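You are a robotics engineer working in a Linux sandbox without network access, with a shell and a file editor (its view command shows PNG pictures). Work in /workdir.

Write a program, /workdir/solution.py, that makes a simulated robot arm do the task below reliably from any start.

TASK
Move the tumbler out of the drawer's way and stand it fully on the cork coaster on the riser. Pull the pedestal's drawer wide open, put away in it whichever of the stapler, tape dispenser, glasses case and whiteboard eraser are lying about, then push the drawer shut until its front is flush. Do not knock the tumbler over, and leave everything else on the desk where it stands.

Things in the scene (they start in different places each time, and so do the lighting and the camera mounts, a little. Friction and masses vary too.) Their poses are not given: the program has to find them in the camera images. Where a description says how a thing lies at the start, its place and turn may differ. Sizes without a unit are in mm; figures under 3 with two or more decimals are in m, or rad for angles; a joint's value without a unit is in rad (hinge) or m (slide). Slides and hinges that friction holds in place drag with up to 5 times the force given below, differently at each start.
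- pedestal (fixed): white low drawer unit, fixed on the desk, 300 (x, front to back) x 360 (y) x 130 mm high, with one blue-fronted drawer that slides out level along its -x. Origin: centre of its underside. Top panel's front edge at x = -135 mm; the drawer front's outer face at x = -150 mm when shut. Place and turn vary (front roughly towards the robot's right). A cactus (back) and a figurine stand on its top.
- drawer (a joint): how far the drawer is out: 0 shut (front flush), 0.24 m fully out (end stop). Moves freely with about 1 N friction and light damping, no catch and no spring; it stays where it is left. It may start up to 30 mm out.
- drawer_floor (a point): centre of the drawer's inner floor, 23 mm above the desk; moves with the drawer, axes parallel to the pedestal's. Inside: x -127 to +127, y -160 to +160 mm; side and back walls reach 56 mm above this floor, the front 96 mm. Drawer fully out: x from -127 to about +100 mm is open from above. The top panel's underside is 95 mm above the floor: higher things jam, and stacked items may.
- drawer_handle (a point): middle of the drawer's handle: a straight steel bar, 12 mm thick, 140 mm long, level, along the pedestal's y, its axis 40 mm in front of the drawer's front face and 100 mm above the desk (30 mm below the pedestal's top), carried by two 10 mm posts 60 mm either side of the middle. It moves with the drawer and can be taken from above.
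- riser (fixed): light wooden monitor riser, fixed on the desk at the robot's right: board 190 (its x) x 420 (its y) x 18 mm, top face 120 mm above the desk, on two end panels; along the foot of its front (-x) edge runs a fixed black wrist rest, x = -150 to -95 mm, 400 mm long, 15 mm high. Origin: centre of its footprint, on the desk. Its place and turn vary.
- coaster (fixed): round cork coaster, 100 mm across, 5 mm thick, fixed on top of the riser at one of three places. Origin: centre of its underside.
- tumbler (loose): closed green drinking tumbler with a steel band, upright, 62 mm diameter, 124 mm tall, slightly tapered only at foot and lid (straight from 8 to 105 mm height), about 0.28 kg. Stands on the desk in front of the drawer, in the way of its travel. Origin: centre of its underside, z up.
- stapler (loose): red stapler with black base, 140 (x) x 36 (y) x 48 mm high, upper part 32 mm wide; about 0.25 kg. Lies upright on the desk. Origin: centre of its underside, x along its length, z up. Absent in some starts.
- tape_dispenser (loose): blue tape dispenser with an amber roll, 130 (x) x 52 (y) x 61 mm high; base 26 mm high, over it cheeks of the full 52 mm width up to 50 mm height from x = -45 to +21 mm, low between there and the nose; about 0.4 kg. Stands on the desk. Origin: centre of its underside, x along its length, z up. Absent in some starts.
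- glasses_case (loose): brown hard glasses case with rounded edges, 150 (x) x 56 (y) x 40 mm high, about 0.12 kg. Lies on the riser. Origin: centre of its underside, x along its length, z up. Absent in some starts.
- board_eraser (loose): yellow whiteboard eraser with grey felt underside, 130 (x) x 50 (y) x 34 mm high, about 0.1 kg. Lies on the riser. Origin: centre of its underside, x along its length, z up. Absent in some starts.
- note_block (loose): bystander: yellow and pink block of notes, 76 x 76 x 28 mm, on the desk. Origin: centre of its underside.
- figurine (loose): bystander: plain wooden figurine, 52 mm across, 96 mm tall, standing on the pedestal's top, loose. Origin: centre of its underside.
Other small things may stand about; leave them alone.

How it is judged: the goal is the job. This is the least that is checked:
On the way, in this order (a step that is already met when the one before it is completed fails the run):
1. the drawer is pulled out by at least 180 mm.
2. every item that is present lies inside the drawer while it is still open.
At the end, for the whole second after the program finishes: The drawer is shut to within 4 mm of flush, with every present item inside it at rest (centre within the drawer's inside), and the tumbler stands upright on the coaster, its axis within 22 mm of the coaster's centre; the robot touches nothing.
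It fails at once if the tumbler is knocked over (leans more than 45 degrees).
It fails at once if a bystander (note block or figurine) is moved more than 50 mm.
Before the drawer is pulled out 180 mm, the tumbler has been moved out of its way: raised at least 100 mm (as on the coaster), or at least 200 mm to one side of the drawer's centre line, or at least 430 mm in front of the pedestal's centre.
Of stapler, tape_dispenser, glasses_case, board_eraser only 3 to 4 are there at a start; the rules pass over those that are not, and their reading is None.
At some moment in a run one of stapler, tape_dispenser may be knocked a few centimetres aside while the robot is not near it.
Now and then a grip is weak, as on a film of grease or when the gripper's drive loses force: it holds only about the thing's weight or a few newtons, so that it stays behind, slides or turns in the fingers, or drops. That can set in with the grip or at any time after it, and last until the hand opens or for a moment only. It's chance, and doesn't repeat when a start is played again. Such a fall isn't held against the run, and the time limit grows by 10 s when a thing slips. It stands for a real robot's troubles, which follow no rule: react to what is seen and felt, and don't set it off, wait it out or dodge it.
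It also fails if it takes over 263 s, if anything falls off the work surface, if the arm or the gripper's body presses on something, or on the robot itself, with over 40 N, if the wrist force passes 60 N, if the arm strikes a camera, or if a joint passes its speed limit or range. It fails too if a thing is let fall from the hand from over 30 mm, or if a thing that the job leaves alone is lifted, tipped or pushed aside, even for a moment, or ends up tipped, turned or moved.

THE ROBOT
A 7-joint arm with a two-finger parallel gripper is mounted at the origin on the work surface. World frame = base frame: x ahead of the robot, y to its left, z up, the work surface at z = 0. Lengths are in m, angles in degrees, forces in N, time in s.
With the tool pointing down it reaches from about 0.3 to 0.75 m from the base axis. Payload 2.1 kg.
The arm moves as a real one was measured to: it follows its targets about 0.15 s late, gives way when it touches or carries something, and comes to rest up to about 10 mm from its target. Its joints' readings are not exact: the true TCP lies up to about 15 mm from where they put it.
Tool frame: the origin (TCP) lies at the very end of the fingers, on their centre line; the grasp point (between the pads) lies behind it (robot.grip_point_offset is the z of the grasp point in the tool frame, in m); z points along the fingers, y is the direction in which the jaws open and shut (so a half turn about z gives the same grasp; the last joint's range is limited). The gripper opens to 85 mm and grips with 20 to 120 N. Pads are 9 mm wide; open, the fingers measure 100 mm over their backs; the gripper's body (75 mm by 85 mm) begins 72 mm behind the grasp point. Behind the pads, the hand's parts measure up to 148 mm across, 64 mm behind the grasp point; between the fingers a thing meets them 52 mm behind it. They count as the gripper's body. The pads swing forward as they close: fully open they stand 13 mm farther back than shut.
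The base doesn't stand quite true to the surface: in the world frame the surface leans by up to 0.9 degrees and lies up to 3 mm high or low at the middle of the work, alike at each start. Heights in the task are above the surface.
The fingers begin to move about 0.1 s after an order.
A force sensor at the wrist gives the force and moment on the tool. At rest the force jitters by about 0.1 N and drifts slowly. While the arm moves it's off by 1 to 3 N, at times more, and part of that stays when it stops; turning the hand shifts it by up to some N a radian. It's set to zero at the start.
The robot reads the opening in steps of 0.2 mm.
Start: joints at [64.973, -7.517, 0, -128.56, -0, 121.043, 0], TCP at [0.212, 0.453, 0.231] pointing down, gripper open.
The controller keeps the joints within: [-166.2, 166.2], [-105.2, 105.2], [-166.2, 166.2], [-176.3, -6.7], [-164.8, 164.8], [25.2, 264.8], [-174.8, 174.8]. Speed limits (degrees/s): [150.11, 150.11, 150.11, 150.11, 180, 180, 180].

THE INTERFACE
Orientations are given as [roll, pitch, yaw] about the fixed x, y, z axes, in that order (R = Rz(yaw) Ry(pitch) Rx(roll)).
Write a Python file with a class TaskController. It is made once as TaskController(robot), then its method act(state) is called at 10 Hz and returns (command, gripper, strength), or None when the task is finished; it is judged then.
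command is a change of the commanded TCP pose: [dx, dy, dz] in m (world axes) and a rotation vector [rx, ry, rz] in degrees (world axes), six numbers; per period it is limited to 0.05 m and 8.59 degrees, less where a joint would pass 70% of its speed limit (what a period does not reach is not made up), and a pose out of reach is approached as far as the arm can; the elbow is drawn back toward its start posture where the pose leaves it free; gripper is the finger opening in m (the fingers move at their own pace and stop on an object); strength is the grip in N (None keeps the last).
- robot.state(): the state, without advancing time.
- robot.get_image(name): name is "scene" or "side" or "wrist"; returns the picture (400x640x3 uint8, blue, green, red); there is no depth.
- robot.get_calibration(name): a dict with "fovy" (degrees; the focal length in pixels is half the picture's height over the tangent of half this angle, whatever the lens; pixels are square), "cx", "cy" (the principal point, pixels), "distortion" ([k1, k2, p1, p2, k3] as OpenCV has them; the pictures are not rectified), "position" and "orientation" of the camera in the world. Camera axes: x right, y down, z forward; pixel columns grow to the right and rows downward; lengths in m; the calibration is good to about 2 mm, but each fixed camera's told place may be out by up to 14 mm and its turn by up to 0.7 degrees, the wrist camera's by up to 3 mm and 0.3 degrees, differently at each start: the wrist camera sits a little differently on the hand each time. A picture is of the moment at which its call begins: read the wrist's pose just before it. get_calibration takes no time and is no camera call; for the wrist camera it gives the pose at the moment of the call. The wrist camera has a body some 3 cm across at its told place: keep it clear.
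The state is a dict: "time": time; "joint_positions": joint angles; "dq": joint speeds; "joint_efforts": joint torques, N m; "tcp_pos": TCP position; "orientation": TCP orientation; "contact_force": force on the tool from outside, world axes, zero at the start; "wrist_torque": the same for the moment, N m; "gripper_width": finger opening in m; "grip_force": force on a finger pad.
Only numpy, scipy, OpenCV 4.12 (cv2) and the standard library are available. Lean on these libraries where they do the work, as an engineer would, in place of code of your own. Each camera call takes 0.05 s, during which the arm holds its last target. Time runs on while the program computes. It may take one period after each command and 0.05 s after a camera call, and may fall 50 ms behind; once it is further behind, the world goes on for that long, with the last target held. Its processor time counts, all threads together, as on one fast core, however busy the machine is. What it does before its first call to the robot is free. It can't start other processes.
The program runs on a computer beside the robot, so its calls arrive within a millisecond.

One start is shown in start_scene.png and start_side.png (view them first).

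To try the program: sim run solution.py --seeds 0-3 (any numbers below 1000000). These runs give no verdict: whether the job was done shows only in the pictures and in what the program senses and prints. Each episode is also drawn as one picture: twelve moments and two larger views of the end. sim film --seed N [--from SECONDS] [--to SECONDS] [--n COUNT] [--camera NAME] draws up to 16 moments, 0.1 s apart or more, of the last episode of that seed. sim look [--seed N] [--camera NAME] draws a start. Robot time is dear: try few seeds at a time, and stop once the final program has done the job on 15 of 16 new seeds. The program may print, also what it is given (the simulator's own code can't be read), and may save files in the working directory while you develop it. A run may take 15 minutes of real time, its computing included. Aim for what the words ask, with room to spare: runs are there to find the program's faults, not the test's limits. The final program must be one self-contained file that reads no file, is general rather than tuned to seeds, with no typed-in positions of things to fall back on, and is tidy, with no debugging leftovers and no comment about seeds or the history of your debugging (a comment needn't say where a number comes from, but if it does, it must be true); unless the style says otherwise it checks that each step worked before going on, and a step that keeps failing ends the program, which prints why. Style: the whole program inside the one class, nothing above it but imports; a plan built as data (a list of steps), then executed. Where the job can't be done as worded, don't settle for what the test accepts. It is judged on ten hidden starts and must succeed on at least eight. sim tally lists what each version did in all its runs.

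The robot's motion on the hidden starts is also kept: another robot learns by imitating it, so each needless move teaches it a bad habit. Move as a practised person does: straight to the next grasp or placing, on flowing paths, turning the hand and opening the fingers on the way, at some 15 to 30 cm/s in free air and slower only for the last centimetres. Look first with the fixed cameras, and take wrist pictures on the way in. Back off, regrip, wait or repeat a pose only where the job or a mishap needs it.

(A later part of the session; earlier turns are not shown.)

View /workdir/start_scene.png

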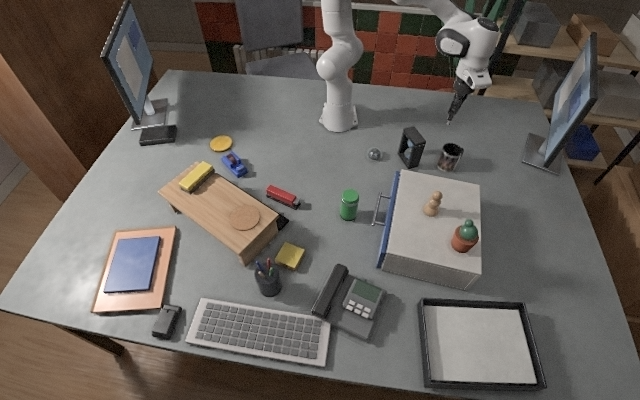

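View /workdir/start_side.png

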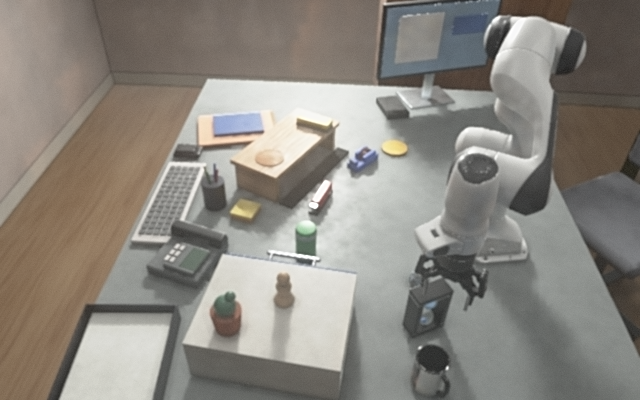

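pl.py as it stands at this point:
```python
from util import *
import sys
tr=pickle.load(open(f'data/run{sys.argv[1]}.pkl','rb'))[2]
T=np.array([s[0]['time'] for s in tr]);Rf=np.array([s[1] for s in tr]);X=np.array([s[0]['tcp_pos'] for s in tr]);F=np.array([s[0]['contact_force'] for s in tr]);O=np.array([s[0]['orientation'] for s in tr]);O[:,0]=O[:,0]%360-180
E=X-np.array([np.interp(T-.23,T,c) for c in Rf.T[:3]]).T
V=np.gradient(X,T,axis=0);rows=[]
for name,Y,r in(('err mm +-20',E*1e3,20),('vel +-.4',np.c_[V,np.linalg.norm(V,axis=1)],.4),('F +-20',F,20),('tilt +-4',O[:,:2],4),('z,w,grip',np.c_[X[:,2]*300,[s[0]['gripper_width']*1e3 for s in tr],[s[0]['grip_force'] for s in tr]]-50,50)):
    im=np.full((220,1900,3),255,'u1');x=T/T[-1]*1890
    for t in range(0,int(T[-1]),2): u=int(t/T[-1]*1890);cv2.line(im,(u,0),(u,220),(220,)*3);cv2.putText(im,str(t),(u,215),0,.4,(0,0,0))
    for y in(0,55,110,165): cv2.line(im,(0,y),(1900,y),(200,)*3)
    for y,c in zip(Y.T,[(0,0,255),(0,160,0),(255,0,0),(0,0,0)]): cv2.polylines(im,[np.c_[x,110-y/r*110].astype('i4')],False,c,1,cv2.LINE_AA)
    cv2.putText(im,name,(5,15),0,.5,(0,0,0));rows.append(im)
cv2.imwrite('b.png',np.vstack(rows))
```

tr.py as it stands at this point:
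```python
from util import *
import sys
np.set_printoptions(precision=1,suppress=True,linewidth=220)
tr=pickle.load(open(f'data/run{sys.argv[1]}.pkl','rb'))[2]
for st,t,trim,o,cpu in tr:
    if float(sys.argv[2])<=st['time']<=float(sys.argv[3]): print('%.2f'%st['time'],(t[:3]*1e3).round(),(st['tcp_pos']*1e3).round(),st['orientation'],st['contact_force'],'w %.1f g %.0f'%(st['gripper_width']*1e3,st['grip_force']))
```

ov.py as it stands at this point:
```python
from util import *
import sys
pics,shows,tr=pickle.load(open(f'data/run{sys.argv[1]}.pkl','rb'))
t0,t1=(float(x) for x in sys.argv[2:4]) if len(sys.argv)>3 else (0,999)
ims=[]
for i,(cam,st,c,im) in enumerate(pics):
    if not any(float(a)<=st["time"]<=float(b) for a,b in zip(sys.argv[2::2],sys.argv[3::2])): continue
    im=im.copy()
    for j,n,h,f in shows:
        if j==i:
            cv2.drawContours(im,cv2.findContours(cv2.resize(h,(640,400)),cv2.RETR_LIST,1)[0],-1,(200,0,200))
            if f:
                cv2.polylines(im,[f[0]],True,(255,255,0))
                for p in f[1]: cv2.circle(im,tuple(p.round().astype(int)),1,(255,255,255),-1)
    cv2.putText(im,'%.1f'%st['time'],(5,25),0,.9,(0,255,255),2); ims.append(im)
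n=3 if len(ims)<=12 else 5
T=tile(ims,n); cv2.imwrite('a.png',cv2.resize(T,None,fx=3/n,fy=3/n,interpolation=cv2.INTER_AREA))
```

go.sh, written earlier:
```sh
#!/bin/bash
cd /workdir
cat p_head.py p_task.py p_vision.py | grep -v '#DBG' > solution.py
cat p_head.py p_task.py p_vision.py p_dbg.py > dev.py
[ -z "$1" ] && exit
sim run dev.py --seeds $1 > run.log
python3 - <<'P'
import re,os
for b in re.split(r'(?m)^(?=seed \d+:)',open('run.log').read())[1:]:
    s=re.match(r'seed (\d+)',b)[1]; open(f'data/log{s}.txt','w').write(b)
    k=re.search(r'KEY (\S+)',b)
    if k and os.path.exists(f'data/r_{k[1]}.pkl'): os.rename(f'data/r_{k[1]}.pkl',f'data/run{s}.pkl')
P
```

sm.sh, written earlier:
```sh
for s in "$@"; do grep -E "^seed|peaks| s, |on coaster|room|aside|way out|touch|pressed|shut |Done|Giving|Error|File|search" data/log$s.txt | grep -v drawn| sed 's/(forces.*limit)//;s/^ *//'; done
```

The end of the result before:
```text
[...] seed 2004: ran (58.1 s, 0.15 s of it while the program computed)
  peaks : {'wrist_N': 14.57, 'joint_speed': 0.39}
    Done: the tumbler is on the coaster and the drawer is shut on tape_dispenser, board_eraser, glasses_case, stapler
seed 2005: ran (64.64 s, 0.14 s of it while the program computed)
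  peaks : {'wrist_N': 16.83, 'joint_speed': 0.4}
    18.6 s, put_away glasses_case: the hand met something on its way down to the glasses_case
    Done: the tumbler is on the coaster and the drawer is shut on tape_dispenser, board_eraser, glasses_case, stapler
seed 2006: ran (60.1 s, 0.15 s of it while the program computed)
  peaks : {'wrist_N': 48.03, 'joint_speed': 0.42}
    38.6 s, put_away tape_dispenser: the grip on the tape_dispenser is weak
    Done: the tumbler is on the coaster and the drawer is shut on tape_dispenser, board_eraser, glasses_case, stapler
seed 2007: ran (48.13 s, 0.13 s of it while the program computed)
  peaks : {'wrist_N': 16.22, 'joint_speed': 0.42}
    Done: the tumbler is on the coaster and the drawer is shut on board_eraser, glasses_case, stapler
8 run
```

```bash
cd /workdir; sim film --seed 2006 --from 38.2 --to 40.4 --n 6 --camera wrist; cp $(ls -t pics/part*_2006.png | head -1) c1.png; ./go.sh 2001,2005,2006; bash sm.sh 2001 2005 2006; python3 pl.py 2001
```

View /workdir/b.png

```text
picture: /workdir/pics/part_4_2006.png
seed 2001: ran (54.22 s, 0.22 s of it while the program computed)
peaks : {'wrist_N': 46.06, 'joint_speed': 0.68}
4.6 s, stand_tumbler: the grip on the tumbler is weak
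9.20 touch True [0.5 -1.0 5.4 -0.3] 0.000
9.55 on coaster [10.5 -0.5]
13.95 room 0.300 0.235 True
23.10 touch True [6.9 -3.2 1.3 0.2] 0.000
26.6 s, put_away tape_dispenser: the hand met something on its way down to the tape_dispenser
27.30 search wrist 0.000 [312.7 -339.2 0.0 54.7] 0.946
35.00 touch True [5.8 -1.6 -4.4 -0.0] 0.000
37.6 s, put_away stapler: the hand met something on its way down to the stapler
38.40 search wrist 0.000 [400.4 -200.3 0.0 64.2] 0.930
45.60 touch True [6.9 -1.0 -1.3 0.5] 0.000
52.85 shut True -0.006 0.000
Done: the tumbler is on the coaster and the drawer is shut on tape_dispenser, board_eraser, stapler
seed 2005: ran (64.11 s, 0.21 s of it while the program computed)
peaks : {'wrist_N': 16.04, 'joint_speed': 0.39}
7.45 touch True [2.6 -0.6 7.5 0.1] 0.000
7.80 on coaster [-2.3 9.1]
12.80 room 0.379 0.235 True
18.6 s, put_away glasses_case: the hand met something on its way down to the glasses_case
19.40 search wrist 0.125 [497.4 -483.1 125.0 145.5] 0.982
28.90 touch True [0.8 -1.5 -7.7 0.4] 0.000
38.10 touch True [-0.7 -0.9 5.5 0.5] 0.000
48.35 touch True [-0.2 -0.3 -4.9 -0.2] 0.000
55.80 touch True [-1.2 -0.4 -3.6 0.1] 0.000
62.75 shut True 0.002 0.000
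Done: the tumbler is on the coaster and the drawer is shut on tape_dispenser, board_eraser, glasses_case, stapler
seed 2006: ran (58.88 s, 0.23 s of it while the program computed)
peaks : {'wrist_N': 15.56, 'joint_speed': 0.42}
7.25 touch True [1.4 -0.3 5.9 -0.3] 0.000
7.60 on coaster [-1.3 10.3]
12.20 room 0.347 0.235 True
23.75 touch True [-0.9 0.7 -3.4 0.1] 0.000
33.85 touch True [1.6 -0.8 -11.1 0.3] 0.000
43.10 touch True [0.5 0.9 -4.6 0.1] 0.000
50.45 touch True [-0.5 0.4 -1.6 -0.1] 0.000
57.50 shut True 0.000 0.000
Done: the tumbler is on the coaster and the drawer is shut on tape_dispenser, board_eraser, glasses_case, stapler
```

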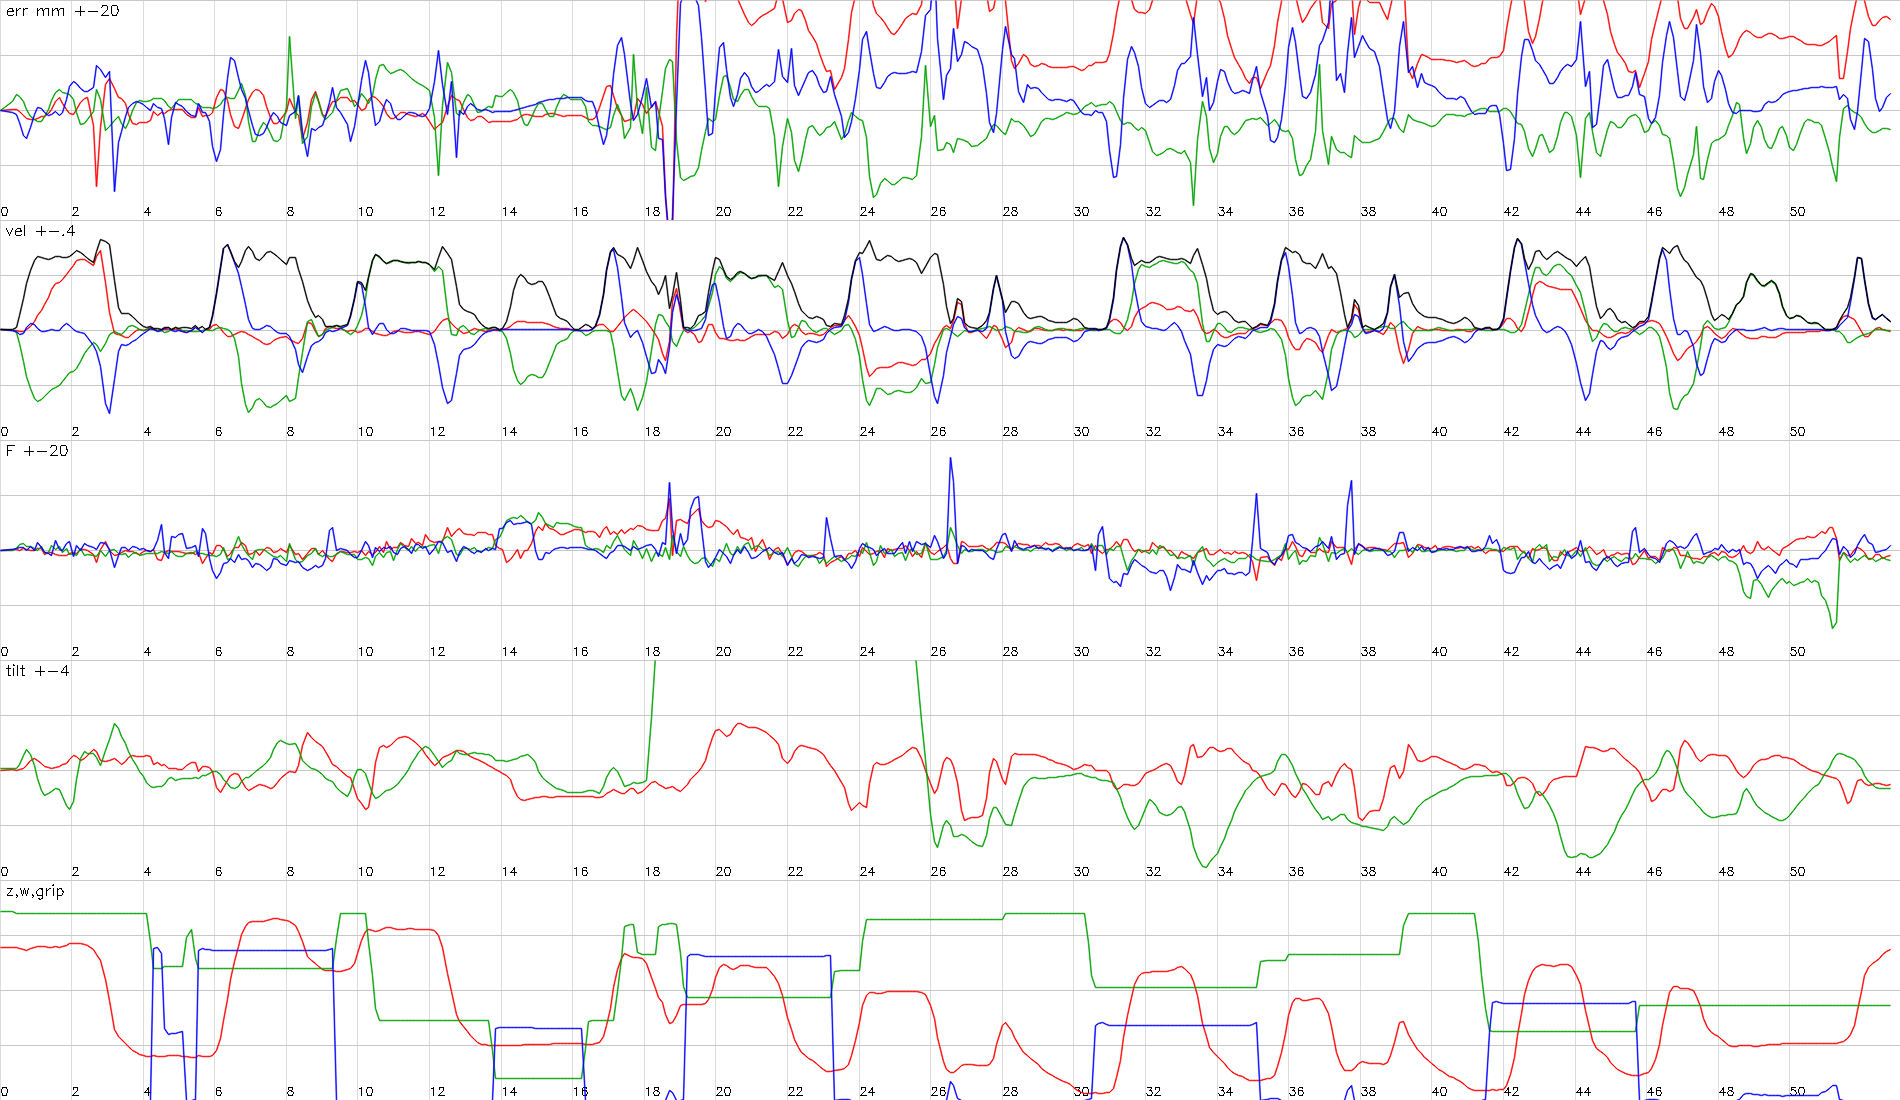

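```bash
cd /workdir; grep -A8 -m1 "load" data/log2001.txt; awk '$1>16.3 && $1<19.5' data/log2001.txt; python3 tr.py 2001 17.9 19; grep -A8 -m1 "load" data/log2005.txt;awk '$1>15 && $1<22.5' data/log2005.txt; python3 tr.py 2005 17.9 18.8; grep -A8 -m1 "load" data/log2006.txt; grep -E "load|closed" data/log2006.txt | sed -n 8,10p; python3 ov.py 2001 9.4 9.6 17.3 18.2; cp a.png c2.png; python3 ov.py 2005 7.7 7.8 18 19.3;cp a.png c3.png; python3 ov.py 2006 7.5 7.6 26.9 27.6;python3 - <<'E'
import cv2,numpy as np
I=[cv2.imread(x) for x in('c2.png','c3.png','a.png','c1.png')]
cv2.imwrite('a.png',np.vstack([cv2.resize(i,None,fx=1400/i.shape[1],fy=1400/i.shape[1]) for i in I]))
E
```

View /workdir/a.png

```text
    8.00   load [6.5 0.0 -65.4 0.0] [1.5 -3.7 -67.5 -0.0 -2.4] 0.989 2.699 29
    8.00   coaster [545.8 -383.6 125.0 325.8] 0.542
    8.25   load [1.5 -3.7 -65.4 0.0] [0.6 -4.2 -65.5 0.0 -2.5] 0.979 0.130 29
    8.25   coaster [544.2 -382.5 125.0 325.8] 0.619
    8.60   load [0.6 -4.0 -65.4 0.0] [0.2 -4.2 -65.6 -0.0 0.3] 0.960 0.014 30
    8.60   coaster [543.0 -384.2 125.0 325.8] 0.503
    9.20 touch True [0.5 -1.0 5.4 -0.3] 0.000
    9.55   track tumbler [545.8 -374.7 130.0 82.9] 0.959 4.514 52 
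    9.55   coaster [535.4 -374.1 125.0 325.8] 0.421
    16.45 STEP put_away board_eraser
    16.45 route 1 0.217 0.000 -0.003
    17.60   track board_eraser [619.3 -289.7 125.0 336.4] 0.964 6.148 72 
    17.60    grasp [619.3 -289.7 132.4 -23.6 0.0] 0.066 0.011
    17.95   track board_eraser [614.0 -289.3 125.0 336.5] 0.971 3.565 51 
    17.95    grasp [614.0 -289.3 132.4 -23.5 11.5] 0.066 0.013
    18.20   track board_eraser [612.1 -287.2 125.0 337.6] 0.964 4.442 62 
    18.20    grasp [612.1 -287.2 132.4 -22.4 22.9] 0.080 0.012
    19.30 closed 0.047 65.972 [31.7 -12.2 20.8 -0.4]
    19.30    spot [-0.0 -0.0 0.0] 0.026 0.233
    19.30 route 7 0.198 0.000 -0.003
17.95 [ 617. -287.  190.] [ 611. -250.  214.] [179.2  -0.5 -14.6] [ 4.3 -1.5  0.4] w 66.0 g 0
18.05 [ 616. -289.  169.] [ 615. -271.  207.] [179.4  -0.4 -18.1] [3.7 0.2 0.9] w 66.0 g 0
18.20 [ 614. -288.  158.] [ 617. -294.  186.] [179.6   1.9 -22. ] [ 3.6 -2.1  0.9] w 66.0 g 0
18.30 [ 613. -288.  150.] [ 617. -296.  169.] [179.6   4.2 -23. ] [ 3.6 -0.4  0.2] w 66.0 g 0
18.40 [ 613. -288.  144.] [ 614. -290.  155.] [179.5   8.1 -23.1] [ 3.5 -0.6 -1.1] w 79.0 g 0
18.50 [ 612. -287.  139.] [ 610. -285.  147.] [179.4  12.8 -22.9] [ 5.4 -1.1  1.4] w 79.9 g 0
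18.60 [ 612. -287.  135.] [ 597. -280.  130.] [179.3  18.7 -23. ] [5.8 0.4 1.1] w 79.9 g 0
18.70 [ 588. -278.  124.] [ 588. -278.  116.] [179.4  23.5 -23.2] [ 9.3 -1.7 12.2] w 80.1 g 4
18.80 [ 588. -278.  124.] [ 589. -278.  117.] [179.4  25.3 -23.3] [-0.9  2.7  3.9] w 80.1 g 4
18.90 [ 588. -278.  124.] [ 609. -287.  128.] [179.3  22.3 -23. ] [ 5.3 -0.2 -0.6] w 79.9 g 0
19.00 [ 588. -278.  124.] [ 620. -290.  143.] [179.2  20.  -22.8] [ 5.6 -1.2  3. ] w 66.6 g 0
    6.35   load [0.5 0.0 -66.5 0.0] [0.6 0.1 -66.4 -0.0 0.8] 0.923 0.004 30
    6.35   coaster [565.2 -373.9 125.0 325.3] 0.480
    6.60   load [0.6 0.1 -66.5 0.0] [0.7 0.1 -66.4 0.0 1.4] 0.906 0.014 29
    6.60   coaster [563.4 -380.0 125.0 325.3] 0.555
    6.95   load [0.7 0.1 -66.5 0.0] [0.7 0.2 -66.4 0.0 1.3] 0.902 0.013 29
    6.95   coaster [561.8 -378.8 125.0 325.3] 0.573
    7.45 touch True [2.6 -0.6 7.5 0.1] 0.000
    7.80   track tumbler [560.7 -368.0 130.0 92.5] 0.959 9.304 57 
    7.80   coaster [562.9 -377.2 125.0 325.3] 0.555
    15.30 STEP put_away glasses_case
    15.30 route 6 0.241 0.120 -0.001
    17.85   track glasses_case
    18.20   track glasses_case
    18.55   track glasses_case [496.7 -484.1 125.0 503.2] 0.961 6.228 56 
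    18.55    grasp [496.7 -484.1 131.2 -36.9 0.0] 0.085 0.024
    18.6 s, put_away glasses_case: the hand met something on its way down to the glasses_case
    19.25 STEP put_away glasses_case
    19.40   front
    19.40 search wrist 0.125 [497.4 -483.1 125.0 145.5] 0.982
    19.45   track glasses_case [497.7 -482.8 120.0 146.0] 0.977 4.143 52 
    19.45 route 1 0.224 0.000 -0.003
    20.10   track glasses_case [496.9 -485.8 120.0 144.0] 0.947 9.817 72 
    20.10    grasp [496.9 -485.8 126.2 -36.0 0.0] 0.085 0.019
    20.35   track glasses_case [496.4 -486.3 120.0 144.1] 0.945 9.701 72 
    20.35    grasp [496.4 -486.3 126.2 -35.9 0.0] 0.085 0.019
    20.70   track glasses_case [496.4 -484.6 120.0 144.1] 0.962 9.196 72 
    20.70    grasp [496.4 -484.6 126.2 -35.9 0.0] 0.085 0.019
17.95 [ 469. -405.  210.] [ 446. -349.  217.] [179.3  -0.1 -22.9] [-0.9  0.1 -0.8] w 72.0 g 0
18.05 [ 487. -438.  203.] [ 457. -378.  218.] [179.2  -0.4 -24.6] [-0.8 -1.5  0.6] w 72.0 g 0
18.20 [ 495. -454.  194.] [ 471. -416.  212.] [179.1  -0.2 -26.7] [-1.  -1.1  0.3] w 72.0 g 0
18.30 [ 500. -462.  182.] [ 483. -435.  206.] [179.   -0.1 -27.9] [0.6 0.5 1.2] w 72.0 g 0
18.40 [ 500. -462.  162.] [ 495. -455.  197.] [178.8  -0.3 -28.9] [ 0.9 -1.4  2. ] w 72.0 g 0
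18.55 [ 499. -470.  153.] [ 501. -468.  173.] [179.    0.6 -29.6] [-0.2 -1.8 -0.7] w 72.0 g 0
18.65 [ 500. -468.  160.] [ 500. -468.  160.] [179.1   1.1 -29.6] [-7.8  5.1 46.3] w 72.0 g 29
18.75 [ 500. -468.  160.] [ 499. -469.  159.] [179.2   1.  -30.2] [0.3 0.  0.7] w 84.4 g 0
    6.15   load [-0.7 0.0 -65.9 0.0] [-1.0 -1.5 -65.9 -0.0 -0.4] 0.947 0.146 29
    6.15   coaster [676.4 -211.2 125.0 329.0] 0.519
    6.40   load [-1.0 -1.5 -65.9 0.0] [-1.0 -1.6 -65.9 -0.0 -0.2] 0.930 0.001 28
    6.40   coaster [674.3 -214.6 125.0 329.0] 0.538
    6.75   load [-1.0 -1.6 -65.9 0.0] [-0.9 -1.5 -65.7 0.0 2.5] 0.872 0.046 30
    6.75   coaster [674.3 -214.6 125.0 329.0] 0.500
    7.25 touch True [1.4 -0.3 5.9 -0.3] 0.000
    7.60   track tumbler [673.0 -204.3 130.0 108.5] 0.957 9.098 56 
    7.60   coaster [674.3 -214.6 125.0 329.0] 0.504
    28.85 closed 0.054 68.125 [-1.0 3.3 1.2 0.1]
    31.90   load [2.7 0.0 -7.4 0.0] [0.1 -2.4 -6.2 -0.4 -3.2] 0.991 2.050 44
    32.25   load [0.1 -2.4 -7.4 0.0] [-1.1 -2.1 -9.4 -0.1 -1.9] 0.987 2.685 46
```

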